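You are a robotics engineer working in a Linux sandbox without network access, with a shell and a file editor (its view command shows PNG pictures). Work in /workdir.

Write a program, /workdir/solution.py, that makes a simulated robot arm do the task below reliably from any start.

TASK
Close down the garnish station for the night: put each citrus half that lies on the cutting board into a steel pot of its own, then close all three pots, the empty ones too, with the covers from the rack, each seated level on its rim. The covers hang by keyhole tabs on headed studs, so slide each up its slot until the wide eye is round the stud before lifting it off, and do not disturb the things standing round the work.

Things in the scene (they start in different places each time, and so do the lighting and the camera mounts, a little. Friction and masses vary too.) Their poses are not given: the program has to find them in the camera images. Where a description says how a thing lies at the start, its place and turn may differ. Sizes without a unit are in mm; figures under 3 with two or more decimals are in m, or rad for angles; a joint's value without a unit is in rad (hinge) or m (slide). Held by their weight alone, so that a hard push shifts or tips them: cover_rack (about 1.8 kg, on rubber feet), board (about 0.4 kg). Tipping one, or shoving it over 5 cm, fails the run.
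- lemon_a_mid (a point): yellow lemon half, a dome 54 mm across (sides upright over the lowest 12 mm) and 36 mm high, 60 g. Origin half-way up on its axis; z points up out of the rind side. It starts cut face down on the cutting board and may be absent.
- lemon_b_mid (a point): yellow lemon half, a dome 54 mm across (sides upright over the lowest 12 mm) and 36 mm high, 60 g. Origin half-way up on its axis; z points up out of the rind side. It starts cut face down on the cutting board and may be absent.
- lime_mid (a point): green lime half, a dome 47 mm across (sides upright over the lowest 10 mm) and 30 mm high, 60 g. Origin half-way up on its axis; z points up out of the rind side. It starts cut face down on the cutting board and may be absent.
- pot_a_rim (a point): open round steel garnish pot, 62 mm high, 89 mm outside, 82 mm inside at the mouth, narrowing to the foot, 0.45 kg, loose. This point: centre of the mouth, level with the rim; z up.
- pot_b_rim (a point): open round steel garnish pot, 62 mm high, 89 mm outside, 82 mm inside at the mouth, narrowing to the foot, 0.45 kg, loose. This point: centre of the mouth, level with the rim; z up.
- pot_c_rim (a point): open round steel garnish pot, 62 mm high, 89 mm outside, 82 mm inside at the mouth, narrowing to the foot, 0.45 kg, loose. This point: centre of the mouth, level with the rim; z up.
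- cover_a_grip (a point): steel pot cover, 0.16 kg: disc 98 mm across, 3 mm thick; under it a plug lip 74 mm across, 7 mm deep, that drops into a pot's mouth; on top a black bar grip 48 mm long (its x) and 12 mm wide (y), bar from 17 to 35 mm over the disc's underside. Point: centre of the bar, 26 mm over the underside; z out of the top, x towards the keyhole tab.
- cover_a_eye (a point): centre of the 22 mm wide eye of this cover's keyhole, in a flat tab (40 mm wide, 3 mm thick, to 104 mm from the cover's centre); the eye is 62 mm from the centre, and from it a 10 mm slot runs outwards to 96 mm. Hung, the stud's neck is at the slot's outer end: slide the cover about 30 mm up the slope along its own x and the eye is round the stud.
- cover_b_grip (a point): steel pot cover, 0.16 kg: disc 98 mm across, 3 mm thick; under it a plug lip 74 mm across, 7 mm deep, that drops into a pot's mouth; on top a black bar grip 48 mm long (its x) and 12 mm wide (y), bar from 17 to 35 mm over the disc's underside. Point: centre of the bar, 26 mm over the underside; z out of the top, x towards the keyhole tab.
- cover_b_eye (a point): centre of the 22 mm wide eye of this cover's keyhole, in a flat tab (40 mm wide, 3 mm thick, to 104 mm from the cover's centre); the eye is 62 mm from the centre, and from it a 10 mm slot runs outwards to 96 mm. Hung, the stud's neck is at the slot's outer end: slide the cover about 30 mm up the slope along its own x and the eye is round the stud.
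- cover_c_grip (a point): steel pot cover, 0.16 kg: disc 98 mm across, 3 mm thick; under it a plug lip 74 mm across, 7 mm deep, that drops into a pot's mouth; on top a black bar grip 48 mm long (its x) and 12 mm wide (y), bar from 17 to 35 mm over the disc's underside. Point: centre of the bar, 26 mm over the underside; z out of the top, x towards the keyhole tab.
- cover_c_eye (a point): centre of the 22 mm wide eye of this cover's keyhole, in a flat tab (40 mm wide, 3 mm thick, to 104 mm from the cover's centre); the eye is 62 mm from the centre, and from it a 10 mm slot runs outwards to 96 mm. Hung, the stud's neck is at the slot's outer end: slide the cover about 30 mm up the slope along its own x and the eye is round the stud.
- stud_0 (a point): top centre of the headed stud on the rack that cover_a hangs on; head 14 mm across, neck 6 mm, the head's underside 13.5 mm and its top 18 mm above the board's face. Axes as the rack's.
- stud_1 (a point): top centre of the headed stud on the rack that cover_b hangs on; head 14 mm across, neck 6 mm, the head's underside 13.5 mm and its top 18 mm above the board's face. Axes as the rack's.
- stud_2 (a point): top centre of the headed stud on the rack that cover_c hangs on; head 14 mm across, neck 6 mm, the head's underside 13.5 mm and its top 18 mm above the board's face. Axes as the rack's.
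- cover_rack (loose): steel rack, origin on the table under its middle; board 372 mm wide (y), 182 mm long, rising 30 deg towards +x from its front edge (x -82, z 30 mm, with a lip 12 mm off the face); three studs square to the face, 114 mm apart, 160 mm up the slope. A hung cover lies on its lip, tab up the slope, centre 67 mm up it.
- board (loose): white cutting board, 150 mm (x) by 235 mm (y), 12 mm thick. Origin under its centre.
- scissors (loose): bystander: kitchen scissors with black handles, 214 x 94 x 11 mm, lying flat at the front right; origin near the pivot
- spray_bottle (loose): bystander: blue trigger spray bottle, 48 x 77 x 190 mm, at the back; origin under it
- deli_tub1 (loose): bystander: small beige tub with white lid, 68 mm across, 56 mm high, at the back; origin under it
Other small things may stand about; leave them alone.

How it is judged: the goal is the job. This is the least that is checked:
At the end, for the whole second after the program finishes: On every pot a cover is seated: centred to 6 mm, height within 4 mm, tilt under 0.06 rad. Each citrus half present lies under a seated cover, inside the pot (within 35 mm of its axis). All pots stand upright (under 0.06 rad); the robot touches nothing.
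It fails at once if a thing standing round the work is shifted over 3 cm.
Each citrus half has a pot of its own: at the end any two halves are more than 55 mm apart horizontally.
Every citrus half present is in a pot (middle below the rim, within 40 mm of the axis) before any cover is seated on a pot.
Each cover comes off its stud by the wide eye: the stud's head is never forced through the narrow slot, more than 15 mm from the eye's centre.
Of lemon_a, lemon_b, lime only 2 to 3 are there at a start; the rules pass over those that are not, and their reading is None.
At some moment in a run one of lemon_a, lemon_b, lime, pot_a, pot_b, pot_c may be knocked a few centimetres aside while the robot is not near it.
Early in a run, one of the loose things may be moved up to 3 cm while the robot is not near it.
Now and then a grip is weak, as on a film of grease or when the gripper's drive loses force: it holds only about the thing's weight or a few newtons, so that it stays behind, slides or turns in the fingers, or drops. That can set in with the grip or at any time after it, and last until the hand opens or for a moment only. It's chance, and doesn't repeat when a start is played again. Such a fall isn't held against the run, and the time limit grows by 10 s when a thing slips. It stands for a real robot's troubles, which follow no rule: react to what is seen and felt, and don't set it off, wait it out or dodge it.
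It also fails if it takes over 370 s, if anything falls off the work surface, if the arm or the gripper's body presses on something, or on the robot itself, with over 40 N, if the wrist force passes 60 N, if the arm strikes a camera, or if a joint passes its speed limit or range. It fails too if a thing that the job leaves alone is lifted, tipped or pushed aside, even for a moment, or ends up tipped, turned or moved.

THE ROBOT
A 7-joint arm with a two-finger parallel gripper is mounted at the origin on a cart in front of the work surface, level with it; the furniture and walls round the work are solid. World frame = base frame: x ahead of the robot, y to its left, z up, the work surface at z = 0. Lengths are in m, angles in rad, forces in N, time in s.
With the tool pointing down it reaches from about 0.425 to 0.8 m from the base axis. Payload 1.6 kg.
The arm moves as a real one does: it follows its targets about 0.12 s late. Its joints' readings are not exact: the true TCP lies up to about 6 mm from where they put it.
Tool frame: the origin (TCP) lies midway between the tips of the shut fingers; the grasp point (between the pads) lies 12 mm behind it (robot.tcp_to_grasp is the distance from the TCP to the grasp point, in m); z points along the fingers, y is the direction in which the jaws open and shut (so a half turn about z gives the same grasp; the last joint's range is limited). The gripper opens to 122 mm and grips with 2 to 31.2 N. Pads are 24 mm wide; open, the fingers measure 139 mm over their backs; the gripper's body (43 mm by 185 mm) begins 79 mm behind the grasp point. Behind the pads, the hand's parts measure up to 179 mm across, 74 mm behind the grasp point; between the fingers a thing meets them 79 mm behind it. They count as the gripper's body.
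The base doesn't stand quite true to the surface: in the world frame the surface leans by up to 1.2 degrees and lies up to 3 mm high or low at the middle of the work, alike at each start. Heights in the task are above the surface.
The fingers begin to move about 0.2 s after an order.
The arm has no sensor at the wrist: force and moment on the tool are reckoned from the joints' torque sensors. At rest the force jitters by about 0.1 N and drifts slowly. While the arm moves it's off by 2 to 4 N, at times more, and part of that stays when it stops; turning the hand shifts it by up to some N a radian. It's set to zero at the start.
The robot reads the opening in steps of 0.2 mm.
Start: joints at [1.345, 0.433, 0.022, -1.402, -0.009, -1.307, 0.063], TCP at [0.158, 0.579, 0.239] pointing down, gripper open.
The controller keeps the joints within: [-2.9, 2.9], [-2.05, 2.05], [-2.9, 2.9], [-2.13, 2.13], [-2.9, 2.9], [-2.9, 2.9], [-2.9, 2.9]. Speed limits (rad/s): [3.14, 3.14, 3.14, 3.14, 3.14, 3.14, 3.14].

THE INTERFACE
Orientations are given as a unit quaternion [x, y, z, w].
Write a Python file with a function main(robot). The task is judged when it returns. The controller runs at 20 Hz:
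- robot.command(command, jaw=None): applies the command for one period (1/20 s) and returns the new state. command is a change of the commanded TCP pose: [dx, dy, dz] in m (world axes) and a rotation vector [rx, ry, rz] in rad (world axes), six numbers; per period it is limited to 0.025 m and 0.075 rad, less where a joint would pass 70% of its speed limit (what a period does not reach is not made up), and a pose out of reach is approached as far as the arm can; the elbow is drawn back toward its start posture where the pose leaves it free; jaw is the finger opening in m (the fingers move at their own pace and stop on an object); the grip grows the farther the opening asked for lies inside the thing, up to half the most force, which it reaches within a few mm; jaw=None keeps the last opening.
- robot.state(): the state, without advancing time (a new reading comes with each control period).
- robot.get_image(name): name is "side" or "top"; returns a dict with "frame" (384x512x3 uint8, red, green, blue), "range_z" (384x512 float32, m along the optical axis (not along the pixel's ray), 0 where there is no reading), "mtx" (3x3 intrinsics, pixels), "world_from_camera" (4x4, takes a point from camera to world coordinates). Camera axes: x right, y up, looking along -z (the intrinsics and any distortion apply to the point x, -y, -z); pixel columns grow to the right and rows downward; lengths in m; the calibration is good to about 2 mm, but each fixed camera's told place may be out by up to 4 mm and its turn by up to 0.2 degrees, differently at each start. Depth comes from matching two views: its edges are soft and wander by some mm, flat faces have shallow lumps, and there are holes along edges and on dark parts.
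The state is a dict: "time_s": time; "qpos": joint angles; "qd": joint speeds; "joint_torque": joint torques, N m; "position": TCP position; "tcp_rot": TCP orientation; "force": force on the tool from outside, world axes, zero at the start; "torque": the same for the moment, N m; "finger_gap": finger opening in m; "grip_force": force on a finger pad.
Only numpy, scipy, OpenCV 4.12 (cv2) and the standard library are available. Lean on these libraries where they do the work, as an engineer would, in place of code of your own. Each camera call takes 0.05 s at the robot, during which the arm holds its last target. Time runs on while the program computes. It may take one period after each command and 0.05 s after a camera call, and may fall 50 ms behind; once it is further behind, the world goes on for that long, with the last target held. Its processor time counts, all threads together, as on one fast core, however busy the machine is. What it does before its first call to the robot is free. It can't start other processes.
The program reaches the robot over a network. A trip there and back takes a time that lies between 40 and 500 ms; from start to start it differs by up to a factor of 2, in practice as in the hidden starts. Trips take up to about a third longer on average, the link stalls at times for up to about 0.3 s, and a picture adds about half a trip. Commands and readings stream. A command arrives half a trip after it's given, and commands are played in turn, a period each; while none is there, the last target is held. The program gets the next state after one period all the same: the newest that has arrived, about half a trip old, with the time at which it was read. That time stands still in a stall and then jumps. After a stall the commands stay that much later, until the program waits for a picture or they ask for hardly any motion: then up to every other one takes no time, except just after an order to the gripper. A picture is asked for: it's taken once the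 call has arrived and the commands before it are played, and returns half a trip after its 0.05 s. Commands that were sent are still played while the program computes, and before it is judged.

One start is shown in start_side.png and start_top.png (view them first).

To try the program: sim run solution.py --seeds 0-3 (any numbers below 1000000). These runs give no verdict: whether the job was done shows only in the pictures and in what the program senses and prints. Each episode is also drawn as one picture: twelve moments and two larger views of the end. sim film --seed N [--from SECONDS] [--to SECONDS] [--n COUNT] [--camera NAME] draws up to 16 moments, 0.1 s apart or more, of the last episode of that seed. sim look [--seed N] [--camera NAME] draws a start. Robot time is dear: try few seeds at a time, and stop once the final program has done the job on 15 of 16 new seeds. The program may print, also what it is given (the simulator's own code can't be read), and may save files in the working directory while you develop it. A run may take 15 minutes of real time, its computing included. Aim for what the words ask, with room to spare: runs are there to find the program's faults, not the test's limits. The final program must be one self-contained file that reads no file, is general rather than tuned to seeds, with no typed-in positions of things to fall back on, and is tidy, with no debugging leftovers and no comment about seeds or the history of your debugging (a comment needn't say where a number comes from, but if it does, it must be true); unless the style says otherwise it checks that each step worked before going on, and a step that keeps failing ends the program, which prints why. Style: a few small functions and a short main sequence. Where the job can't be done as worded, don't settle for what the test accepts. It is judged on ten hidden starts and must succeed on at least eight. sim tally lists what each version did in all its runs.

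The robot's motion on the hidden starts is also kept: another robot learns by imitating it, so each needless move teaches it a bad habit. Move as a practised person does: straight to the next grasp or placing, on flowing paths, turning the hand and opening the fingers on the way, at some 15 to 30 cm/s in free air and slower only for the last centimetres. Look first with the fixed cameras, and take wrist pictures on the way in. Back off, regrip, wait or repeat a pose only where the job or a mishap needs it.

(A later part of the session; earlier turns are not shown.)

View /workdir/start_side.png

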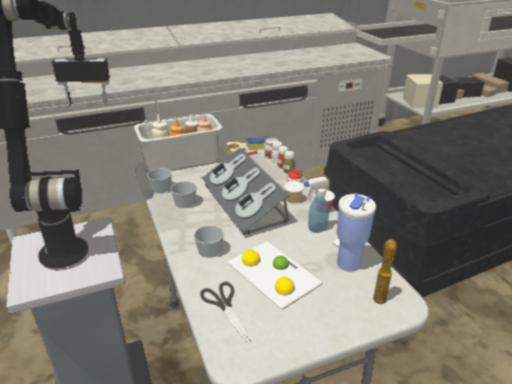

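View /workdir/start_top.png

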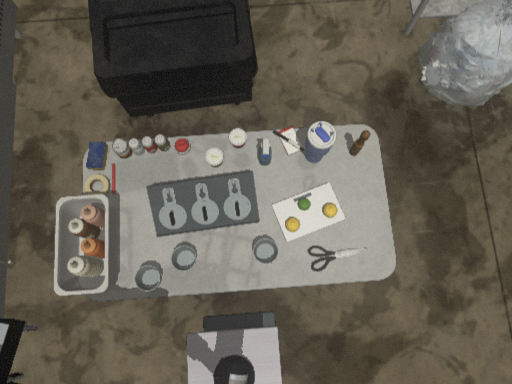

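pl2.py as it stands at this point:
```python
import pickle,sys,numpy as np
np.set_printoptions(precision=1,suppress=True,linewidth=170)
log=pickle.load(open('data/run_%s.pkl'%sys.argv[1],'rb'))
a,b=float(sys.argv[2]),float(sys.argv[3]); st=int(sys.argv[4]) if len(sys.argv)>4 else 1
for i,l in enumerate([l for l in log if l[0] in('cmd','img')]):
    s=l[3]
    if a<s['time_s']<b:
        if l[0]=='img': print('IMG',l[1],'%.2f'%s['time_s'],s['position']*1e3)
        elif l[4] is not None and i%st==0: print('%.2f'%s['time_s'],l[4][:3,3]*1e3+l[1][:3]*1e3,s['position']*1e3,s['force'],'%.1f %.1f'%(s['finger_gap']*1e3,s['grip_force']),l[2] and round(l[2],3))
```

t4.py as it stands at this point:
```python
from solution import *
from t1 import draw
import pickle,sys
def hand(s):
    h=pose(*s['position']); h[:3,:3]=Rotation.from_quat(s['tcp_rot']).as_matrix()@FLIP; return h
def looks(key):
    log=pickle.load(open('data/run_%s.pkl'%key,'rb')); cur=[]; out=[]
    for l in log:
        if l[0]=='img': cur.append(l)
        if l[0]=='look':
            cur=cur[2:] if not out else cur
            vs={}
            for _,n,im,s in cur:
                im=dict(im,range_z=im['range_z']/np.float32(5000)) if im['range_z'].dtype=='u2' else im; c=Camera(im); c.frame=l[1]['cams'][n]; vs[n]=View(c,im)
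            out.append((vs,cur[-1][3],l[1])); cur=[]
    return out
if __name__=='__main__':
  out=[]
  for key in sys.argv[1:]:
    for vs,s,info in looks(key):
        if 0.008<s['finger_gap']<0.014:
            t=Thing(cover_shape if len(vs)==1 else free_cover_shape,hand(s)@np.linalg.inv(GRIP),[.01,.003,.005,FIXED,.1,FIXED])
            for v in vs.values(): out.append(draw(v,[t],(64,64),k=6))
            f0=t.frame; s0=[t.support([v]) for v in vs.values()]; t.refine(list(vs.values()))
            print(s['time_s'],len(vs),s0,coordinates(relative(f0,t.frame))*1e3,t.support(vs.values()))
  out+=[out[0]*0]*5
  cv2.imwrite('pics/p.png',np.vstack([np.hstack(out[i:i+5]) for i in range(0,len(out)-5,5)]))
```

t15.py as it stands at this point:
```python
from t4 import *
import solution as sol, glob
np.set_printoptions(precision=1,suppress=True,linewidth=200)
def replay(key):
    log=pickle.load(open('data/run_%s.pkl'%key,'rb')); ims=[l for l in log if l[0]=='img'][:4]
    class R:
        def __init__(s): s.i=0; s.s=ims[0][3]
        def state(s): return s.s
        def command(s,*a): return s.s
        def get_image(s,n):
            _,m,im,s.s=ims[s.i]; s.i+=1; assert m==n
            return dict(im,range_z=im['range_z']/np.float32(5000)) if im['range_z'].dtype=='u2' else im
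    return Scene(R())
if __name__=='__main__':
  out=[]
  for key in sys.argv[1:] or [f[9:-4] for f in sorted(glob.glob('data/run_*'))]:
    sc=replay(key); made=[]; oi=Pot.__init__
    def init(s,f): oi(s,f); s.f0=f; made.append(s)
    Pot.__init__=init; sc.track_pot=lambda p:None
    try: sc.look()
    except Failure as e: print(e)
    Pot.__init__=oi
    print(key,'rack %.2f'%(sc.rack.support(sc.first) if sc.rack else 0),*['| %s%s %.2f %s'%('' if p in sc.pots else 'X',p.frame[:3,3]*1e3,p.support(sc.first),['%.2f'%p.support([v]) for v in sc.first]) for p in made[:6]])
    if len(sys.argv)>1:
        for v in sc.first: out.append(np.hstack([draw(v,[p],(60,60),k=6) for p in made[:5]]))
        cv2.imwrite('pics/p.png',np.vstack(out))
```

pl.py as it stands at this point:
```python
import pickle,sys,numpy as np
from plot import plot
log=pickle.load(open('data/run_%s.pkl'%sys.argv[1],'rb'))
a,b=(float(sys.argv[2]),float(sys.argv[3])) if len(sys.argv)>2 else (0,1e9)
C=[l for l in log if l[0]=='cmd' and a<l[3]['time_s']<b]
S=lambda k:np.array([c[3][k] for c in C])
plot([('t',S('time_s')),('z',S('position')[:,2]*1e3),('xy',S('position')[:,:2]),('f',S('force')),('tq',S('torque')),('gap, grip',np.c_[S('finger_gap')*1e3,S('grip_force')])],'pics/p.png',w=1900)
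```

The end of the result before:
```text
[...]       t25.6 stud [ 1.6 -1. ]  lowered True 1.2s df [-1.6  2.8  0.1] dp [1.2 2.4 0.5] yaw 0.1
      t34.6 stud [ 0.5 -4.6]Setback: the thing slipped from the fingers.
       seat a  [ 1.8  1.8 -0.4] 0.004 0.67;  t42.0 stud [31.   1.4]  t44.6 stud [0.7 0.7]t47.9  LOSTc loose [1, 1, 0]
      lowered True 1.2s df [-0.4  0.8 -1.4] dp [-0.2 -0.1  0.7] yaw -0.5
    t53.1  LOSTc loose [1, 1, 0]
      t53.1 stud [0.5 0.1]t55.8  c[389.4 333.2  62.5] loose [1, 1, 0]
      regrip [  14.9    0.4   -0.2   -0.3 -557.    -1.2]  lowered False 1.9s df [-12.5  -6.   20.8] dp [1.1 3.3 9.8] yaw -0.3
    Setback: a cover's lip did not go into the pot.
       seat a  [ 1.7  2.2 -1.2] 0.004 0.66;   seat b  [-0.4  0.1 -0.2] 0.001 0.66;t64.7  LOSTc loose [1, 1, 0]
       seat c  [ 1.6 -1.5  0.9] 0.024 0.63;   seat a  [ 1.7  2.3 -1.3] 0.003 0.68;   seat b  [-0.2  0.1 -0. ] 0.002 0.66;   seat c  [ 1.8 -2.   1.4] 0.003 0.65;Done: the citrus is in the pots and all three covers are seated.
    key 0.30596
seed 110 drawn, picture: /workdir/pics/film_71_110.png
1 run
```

```bash
cd /workdir && python pl2.py 0.30596 34 37.5 3 | cut -c1-110; echo; python pl2.py 0.30596 53 60.5 2 | cut -c1-110; cat > t20.py <<'E'
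from t4 import *
np.set_printoptions(precision=1,suppress=True,linewidth=200)
out=[]
for vs,s,info in looks(sys.argv[1]):
    if len(vs)==2 and 0.008<s['finger_gap']<0.014:
        views=list(vs.values()); taken=hand(s)@np.linalg.inv(GRIP)
        near, far = (Thing(free_cover_shape, taken, [0.002, 0.002, 0.002, FIXED, 0.02, 0.02]) for _ in range(2))
        far.search(views, about_bar(moves(span(0.018, 0.003), z=np.arange(-0.015, 0.007, 0.003),ry=span(0.6, 0.04)))); near.refine(views); far.refine(views)
        print(s['time_s'],near.support(views),far.support(views),coordinates(relative(taken,far.frame))*1e3)
        out.append(np.hstack([draw(v,t,(70,70),org=(v.camera.project(taken[:3,3])[0]-35).round().astype(int),k=5) for v in views for t in ([],[near],[far]) if t or v is views[1]]))
cv2.imwrite('pics/p.png',np.vstack(out))
E
python t20.py 0.30596
```

View /workdir/pics/p.png

```text
34.01 [635.8  70.9  92.9] [623.   71.6  83.9] [-5.1 -1.1 -1.9] 12.0 15.5 0
34.16 [636.   70.9  93. ] [631.3  72.6  88.9] [-3.9 -0.4 -2.9] 12.0 15.5 0
IMG top 34.60 [637.   73.8  92.8]
34.80 [635.8  70.9  93.4] [637.5  73.6  93.2] [-3.7 -0.4 -2.3] 12.0 11.6 0
34.95 [634.1  70.8  96.6] [637.5  73.6  93.2] [-3.8 -0.2 -2.1] 12.0 11.6 0
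35.09 [630.5  70.7 103.4] [637.4  73.6  93.2] [-3.7 -0.1 -2. ] 12.0 11.6 0
35.25 [623.7  70.4 114.9] [636.4  73.3  92.7] [-3.3  0.  -2.1] 12.0 11.6 0
35.40 [608.5  70.9 129.2] [635.   73.3  97.6] [-3.1 -0.9 -2.2] 12.0 11.6 0
35.54 [581.2  73.2 139.5] [630.7  71.7 109.2] [-3.6 -2.  -1. ] 11.7 11.6 0
35.70 [569.2  76.3 142.6] [617.6  73.4 125.3] [-3.  -0.8 -0.6] 0.8 0.0 0
35.84 [557.2  92.  149.7] [592.1  78.5 134.3] [-5.2 -1.2 -1. ] 0.4 0.0 0
36.00 [534.9 121.5 162.8] [572.1  78.6 142. ] [-4.7 -1.1 -0. ] 0.4 0.0 0
36.15 [511.1 153.  176.9] [562.1  80.3 145.8] [-3.1 -2.9 -0.2] 0.4 0.0 0
36.29 [487.2 184.6 191. ] [545.1 105.8 156. ] [-4.3 -1.8 -1.3] 0.4 0.0 0
36.44 [463.3 216.1 205.1] [521.1 143.  170. ] [-5.  -0.6  0.5] 0.4 0.0 0
36.59 [439.5 247.7 219.2] [497.7 173.1 184.2] [-4.3 -0.7  0.3] 0.4 0.0 0
36.74 [417.7 276.4 232. ] [474.1 204.7 198.3] [-3.8 -2.5 -0.7] 0.4 0.0 0
36.90 [406.1 291.8 238.9] [449.2 237.7 212.9] [-3.3 -1.  -1.3] 0.4 0.0 0
37.04 [404.3 294.2 240. ] [427.4 266.6 225.8] [-3.5 -0.2 -1.7] 0.4 0.0 0

IMG top 53.11 [629.5 184.   92.9]
53.16 [629.9 184.2  93.7] [629.6 184.   92.9] [-5.2 -1.7 -3.2] 11.8 15.6 0
53.27 [629.4 184.1  94.6] [629.6 184.1  93. ] [-5.3 -1.3 -3.1] 11.8 15.6 0
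53.37 [628.1 184.1  97.2] [629.6 184.1  93. ] [-5.3 -1.3 -3.3] 11.8 15.6 0
53.47 [625.9 184.  101.3] [629.7 184.1  93. ] [-5.2 -1.3 -3.1] 11.8 15.6 0
53.56 [622.6 183.8 107.1] [629.5 184.2  92.9] [-5.  -1.1 -3.2] 11.8 15.6 0
53.66 [617.7 183.2 115.6] [628.7 184.   92.5] [-5.  -1.3 -3.4] 11.8 15.6 0
53.76 [609.5 179.3 126.4] [627.  183.7  92.9] [-4.8 -1.1 -3.9] 11.8 15.6 0
53.87 [596.6 168.8 137.6] [625.8 184.1  99.8] [-3.4 -0.6 -3.1] 11.8 15.6 0
53.96 [579.8 152.7 146.6] [623.3 184.4 108.2] [-2.5 -0.5 -3.2] 11.8 15.6 0
54.06 [561.3 134.4 152.5] [616.6 182.4 118.3] [-4.1  0.7 -4.3] 11.8 15.6 0
54.17 [542.6 115.8 156.5] [602.6 174.4 128.1] [-5.4 -0.9 -4.7] 11.8 15.6 0
54.26 [523.9  97.3 160.9] [589.1 162.9 136.8] [-6.4  1.3 -2.9] 11.8 15.6 0
54.37 [508.   81.6 165.6] [572.  144.3 146.8] [-3.8 -0.1 -2.1] 11.8 15.6 0
54.46 [498.5  72.2 168.8] [555.6 127.3 151.8] [-3.8 -1.7 -2.3] 11.8 15.6 0
54.56 [495.5  69.1 169.9] [537.2 108.8 155.8] [-3.8 -0.8 -1.4] 11.8 15.6 0
54.67 [495.2  68.9 170. ] [518.5  87.7 160.9] [-7.3 -0.4 -1.7] 11.8 15.6 0
IMG top 55.14 [495.1  72.6 169.9]
IMG side 55.57 [495.2  68.9 169.7]
55.89 [494.8  69.  169.7] [494.9  68.6 169.5] [-3.8 -1.5 -2.2] 11.8 15.6 0
56.00 [493.2  72.8 171.1] [494.9  68.5 169.5] [-3.8 -1.4 -2.3] 11.8 15.6 0
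56.10 [489.2  83.1 175. ] [494.9  68.5 169.5] [-3.7 -1.7 -2.3] 11.8 15.6 0
56.19 [483.   98.5 180.8] [494.9  68.6 169.5] [-3.9 -1.4 -2.7] 11.8 15.6 0
56.29 [476.2 115.5 186.9] [494.4  68.5 169.9] [-3.4 -1.6 -2. ] 11.8 15.6 0
56.39 [469.4 132.6 191.5] [492.9  69.6 172.1] [-3.5 -2.9 -2.5] 11.8 15.6 0
56.49 [462.6 149.7 193.6] [487.4  80.  176.5] [-3.7 -0.7 -3.3] 11.8 15.6 0
56.60 [455.8 166.8 194.1] [479.7 101.5 181.5] [-5.   0.5 -2.4] 11.8 15.6 0
56.69 [449.1 183.8 194.1] [471.4 120.3 185.6] [-6.6 -0.  -2.8] 11.8 15.6 0
56.80 [442.3 200.9 194.1] [463.6 138.1 189.4] [-7.5 -1.3 -1.3] 11.8 15.6 0
56.90 [435.5 218.  194.1] [456.9 154.6 190.9] [-7.9 -1.4 -2.1] 11.8 15.6 0
57.00 [428.6 235.1 194.1] [450.1 171.8 191.2] [-7.9  1.9 -1.4] 11.8 15.6 0
57.10 [421.5 253.1 193. ] [443.8 187.4 192.2] [-7.6  0.5 -1.2] 11.8 15.6 0
57.19 [413.4 273.5 189.3] [437.6 203.1 193.5] [-6.9  1.7 -2.3] 11.8 15.6 0
57.29 [404.7 295.2 182.1] [431.  220.1 195.1] [-6.9  1.9 -1.2] 11.8 15.6 0
57.39 [397.9 312.3 172.3] [424.3 237.2 195.3] [-7.   2.9 -2.1] 11.8 15.6 0
57.49 [394.5 321.  160.7] [417.  255.3 193.8] [-6.4  3.8 -0.9] 11.8 15.6 0
57.59 [393.3 323.9 148.1] [410.  274.  189.4] [-7.4  3.5 -1.2] 11.8 15.6 0
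57.70 [392.7 325.5 135.2] [401.2 296.5 181. ] [-7.3  2.8 -1.7] 11.8 15.6 0
57.78 [392.1 326.9 123. ] [397.4 311.1 173.9] [-8.2  3.6 -1.7] 11.8 15.6 0
57.89 [391.7 328.  114. ] [397.8 321.8 161.7] [-7.2  4.5 -2. ] 11.8 15.6 0
57.99 [391.5 328.5 109.9] [397.  321.4 150.1] [-8.1  1.   4.8] 12.0 15.6 0
58.09 [391.4 328.6 109. ] [398.2 318.3 134.8] [-8.3  0.9  3.6] 12.0 15.6 0
58.19 [391.4 328.6 109. ] [397.3 319.  120.9] [-6.1  2.3 -2.5] 11.8 15.6 0
IMG top 58.62 [389.9 329.7 108.4]
IMG side 59.05 [390.5 329.6 108.4]
59.41 [390.6 329.6 108.2] [390.5 329.6 108.4] [-6.6  2.7 -1.9] 11.8 15.6 0
59.50 [391.  329.7 107.4] [390.5 329.6 108.4] [-6.5  2.6 -1.8] 11.8 15.6 0
59.60 [391.9 329.8 105.9] [390.5 329.6 108.4] [-6.6  2.6 -1.9] 11.8 15.6 0
59.71 [393.  329.9 104. ] [391.1 329.5 108.5] [-6.6  2.9 -2.4] 11.8 15.6 0
59.80 [394.1 330.  102. ] [393.5 329.  108.8] [-6.5  3.9 -1.7] 11.8 15.6 0
59.91 [395.2 330.2 100. ] [396.9 326.2 107.5] [-7.4  3.7 -1.5] 11.8 15.6 0
60.01 [396.3 330.3  98. ] [397.2 325.7 105.6] [-7.3  1.9 -2.1] 11.8 15.6 0
60.10 [397.4 330.4  96. ] [396.  328.9 103.6] [-7.3  2.7 -1.1] 11.8 15.6 0
60.21 [398.5 330.6  94. ] [395.7 329.  101.1] [-8.2 -0.3 -0.5] 11.8 15.6 0
60.30 [399.5 330.7  92. ] [397.6 329.3 100. ] [-7.9  0.5 -1.5] 11.8 15.6 0
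60.41 [400.4 330.8  89.7] [398.8 330.   98.8] [-7.4  0.8 -2. ] 11.8 15.6 0
28.65 0.533678756476684 0.37037037037037035 [   6.8    0.6    3.9    0.4 -275.7   -2.8]
47.6167 0.5309734513274337 0.5244444444444445 [ 1.4 -0.4  0.5 -0.   0.4 -4.8]
55.5667 0.7111111111111111 0.6844444444444444 [ 1.2  0.6  2.2  0.2 27.5 10.8]
59.05 0.1712962962962963 0.5432692307692307 [-12.6  -0.5   8.    0.5 557.7   1.7]
```

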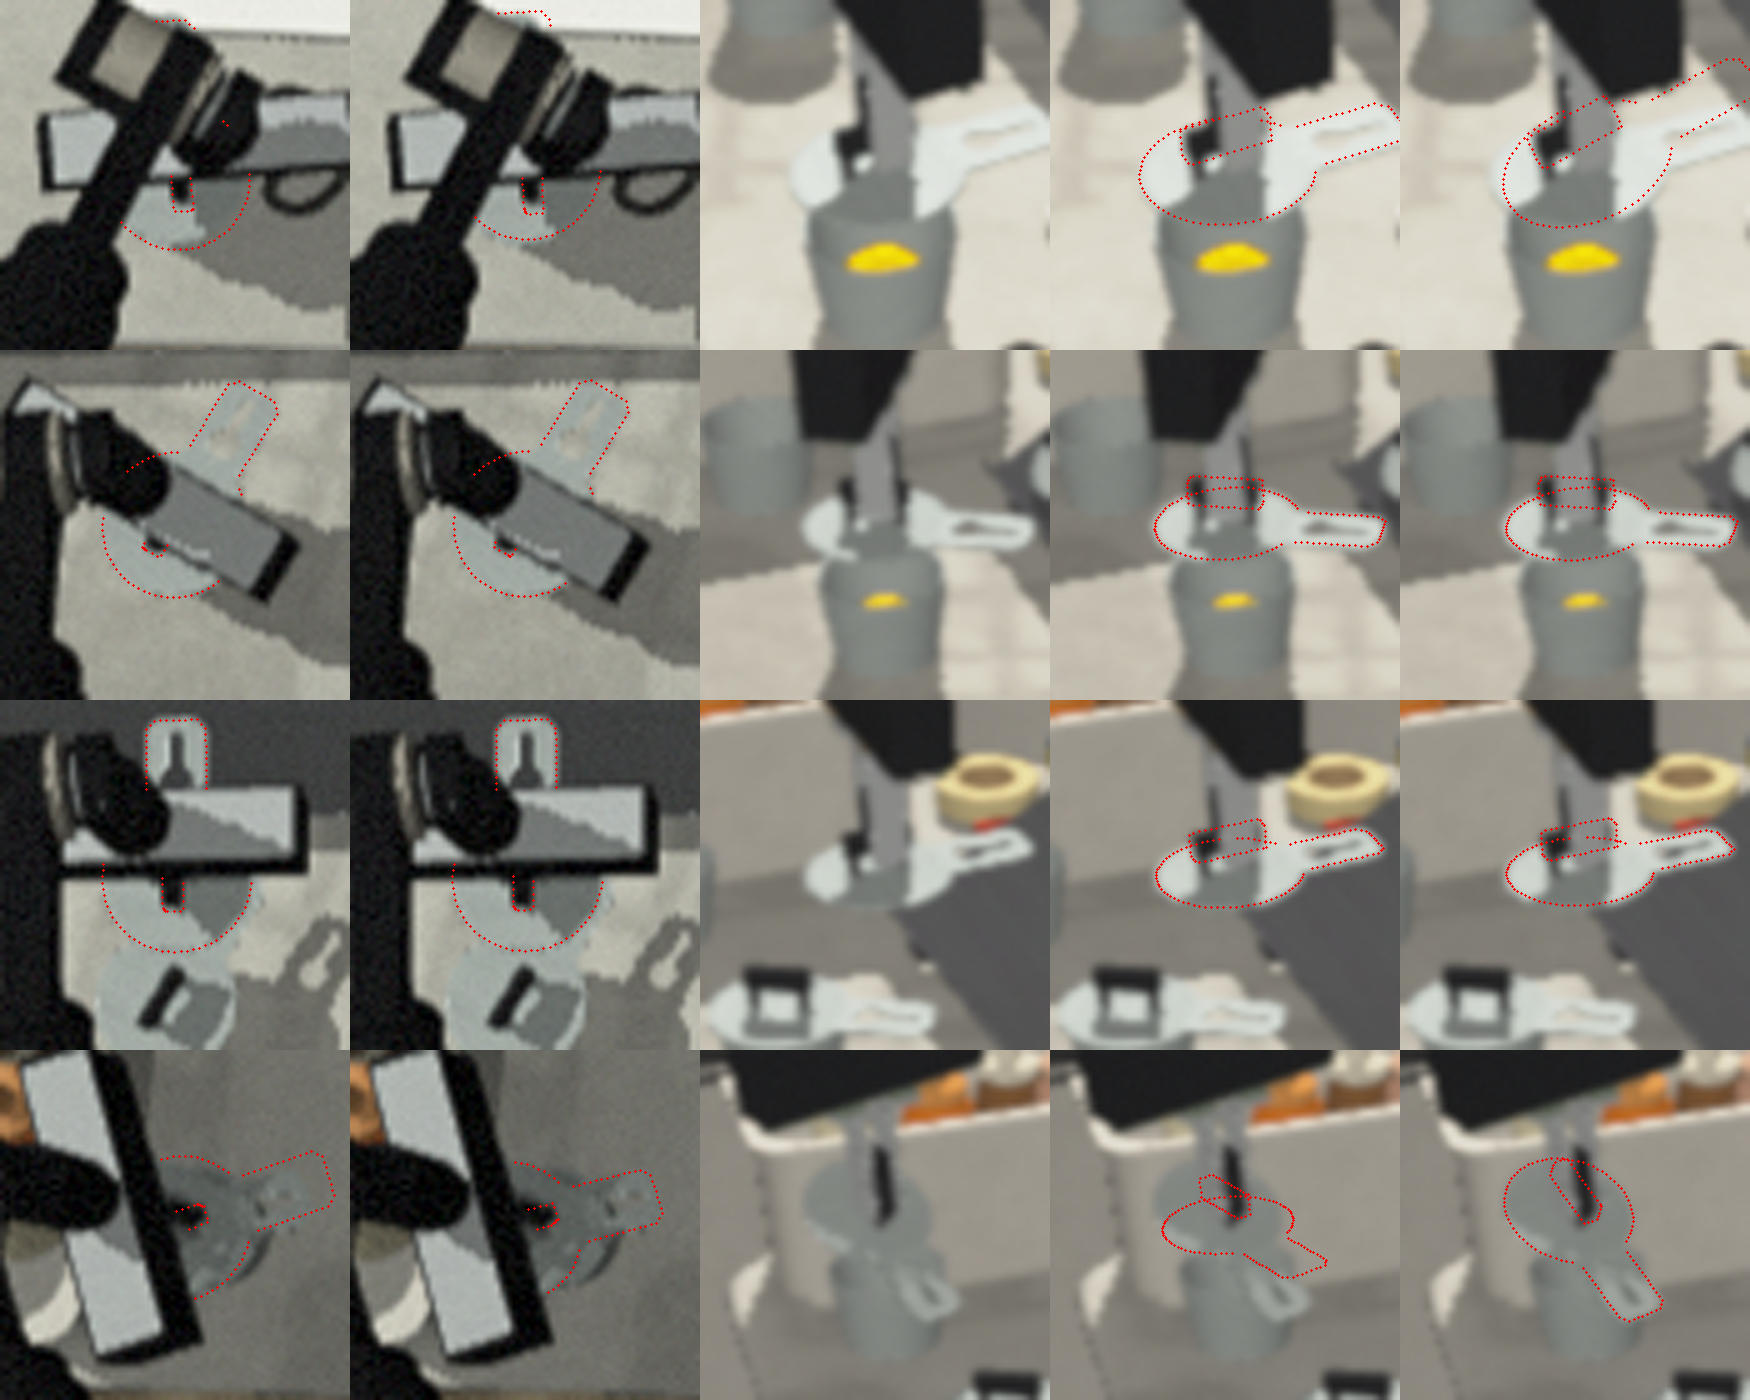

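```bash
cd /workdir && sim film --seed 110 --from 57.6 --to 62.4 --n 9 --camera side; python pl2.py 0.30596 60.4 63 2 | cut -c1-110; sim tally | tail -4; cat > t21.py <<'E'
from t15 import *
for key in sys.argv[1:]:
    sc=replay(key); sc.look(); c=sc.clutter; m=(c[:,0]>.3)&(c[:,0]<.5)&(c[:,1]>.3)&(c[:,1]<.5); c=c[m]
    print(key,[(y,int(((c[:,1]>y/1e3)&(c[:,1]<y/1e3+.01)).sum()),int(1e3*c[(c[:,1]>y/1e3)&(c[:,1]<y/1e3+.01),2].max(initial=0))) for y in range(340,470,10)])
E
python t21.py 0.30596 0.33400 0.30039 0.32471
```

View /workdir/pics/film_71_110.png

```text
picture: /workdir/pics/part_4_110.png
60.41 [400.4 330.8  89.7] [398.8 330.   98.8] [-7.4  0.8 -2. ] 11.8 15.6 0
60.50 [400.9 330.9  86.9] [399.7 330.7  98.2] [-7.6  0.5 -2.4] 11.8 15.6 0
60.61 [401.1 330.9  83.6] [400.5 331.8  96.5] [-6.8  0.4 -2.8] 11.8 15.6 0
60.71 [401.1 330.9  80.3] [400.3 332.9  94.3] [-6.8  0.5 -3.4] 11.8 15.6 0
60.79 [401.1 330.9  77.7] [400.6 333.8  91.9] [-6.   0.4 -2.6] 11.8 15.6 0
60.91 [401.1 330.9  76.5] [400.9 334.3  88.3] [-7.   0.5 -2.5] 11.8 15.6 0
61.00 [401.1 330.9  76.3] [401.5 334.2  86. ] [-10.6   0.1   4.7] 11.8 20.7 0
61.10 [401.1 330.9  76.3] [402.2 334.2  86.1] [-19.1  -3.5  19.1] 11.8 30.3 0
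61.21 [401.1 330.9  76.3] [402.4 334.3  86.1] [-22.3  -5.3  25.6] 11.8 35.2 0.036
61.31 [401.1 330.9  76.3] [402.5 334.3  86.1] [-23.7  -5.7  27.3] 11.8 36.5 0.036
61.40 [401.1 330.9  76.3] [402.6 334.4  86.1] [-23.7  -5.8  27.3] 11.8 36.5 0.036
61.50 [401.1 330.9  77.8] [402.6 334.4  86.1] [-23.3  -5.5  27.3] 11.8 36.4 0.036
61.60 [401.1 330.9  83.8] [402.3 332.7  86.3] [-28.2  -9.2  33.2] 15.0 17.0 0.036
61.71 [401.1 330.9  95.4] [400.7 325.1  86.8] [-26.8 -14.9  23.2] 31.2 11.4 0.036
61.80 [401.1 330.9 110. ] [401.6 324.5  86.9] [-22.1 -12.4  19.9] 35.2 8.8 0.036
61.90 [401.1 330.9 125. ] [403.1 325.1  86.9] [-22.1  -7.3  25.2] 35.7 12.4 0.036
62.01 [401.  330.9 140. ] [402.5 328.3  87.2] [-4.   2.9 -4.2] 35.9 0.0 0.036
62.11 [398.5 332.5 154.1] [403.  326.2  98.3] [-4.6 -0.1 -0.8] 35.9 0.0 0.036
62.21 [388.9 338.4 165.5] [402.7 327.7 112.6] [-5.1  1.3 -1.3] 35.9 0.0 0.036
62.30 [370.8 349.7 173.7] [401.5 329.3 126.1] [-5.2  1.5 -2.1] 35.9 0.0 0.036
62.39 [348.  363.8 179.6] [399.9 331.1 139.5] [-3.8  0.9 -1.7] 35.9 0.0 0.036
62.51 [324.6 378.3 184.4] [395.2 332.7 154.9] [-3.6 -0.2 -1.1] 35.9 0.0 0.036
62.60 [301.1 392.8 188.6] [385.  338.5 164.3] [-3.3 -0.4 -1.3] 35.9 0.0 0.036
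62.70 [277.5 407.4 192.7] [367.4 349.2 172. ] [-5.3  0.  -0.5] 35.9 0.0 0.036
62.81 [254.5 421.7 198.3] [343.  364.7 178.1] [-6.2  0.7 -0.4] 35.9 0.0 0.036
62.91 [232.5 435.3 207.4] [318.2 380.3 182.6] [-5.7  0.3 -0.2] 35.9 0.0 0.036
version 11, solution.py: 4 runs, on seeds 16-19; peak wrist force 8 N, highest fall 19 mm, largest shift of a thing to be left alone 0 mm
version 12, solution.py: 4 runs, on seeds 20-23; peak wrist force 10 N, highest fall 24 mm, largest shift of a thing to be left alone 0 mm
version 13, dev_first.py: 11 runs, on seeds 106,110-111,117,123,132-133,135,140-141,146; peak wrist force 5 N, highest fall 0 mm, largest shift of a thing to be left alone 0 mm
The program as it stands hasn't run.
0.30596 [(340, 0, 0), (350, 0, 0), (360, 0, 0), (370, 5, 138), (380, 214, 145), (390, 90, 147), (400, 21, 137), (410, 52, 159), (420, 47, 168), (430, 54, 183), (440, 125, 180), (450, 69, 177), (460, 51, 182)]
0.33400 [(340, 0, 0), (350, 0, 0), (360, 0, 0), (370, 0, 0), (380, 115, 145), (390, 131, 142), (400, 22, 139), (410, 46, 139), (420, 52, 161), (430, 95, 178), (440, 93, 182), (450, 70, 165), (460, 59, 188)]
0.30039 [(340, 0, 0), (350, 0, 0), (360, 0, 0), (370, 0, 0), (380, 52, 145), (390, 236, 149), (400, 44, 148), (410, 41, 144), (420, 65, 161), (430, 77, 179), (440, 94, 180), (450, 86, 172), (460, 45, 180)]
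0.32471 [(340, 0, 0), (350, 0, 0), (360, 0, 0), (370, 35, 155), (380, 185, 150), (390, 33, 153), (400, 36, 151), (410, 58, 165), (420, 60, 173), (430, 81, 184), (440, 116, 183), (450, 76, 199), (460, 43, 204)]
```

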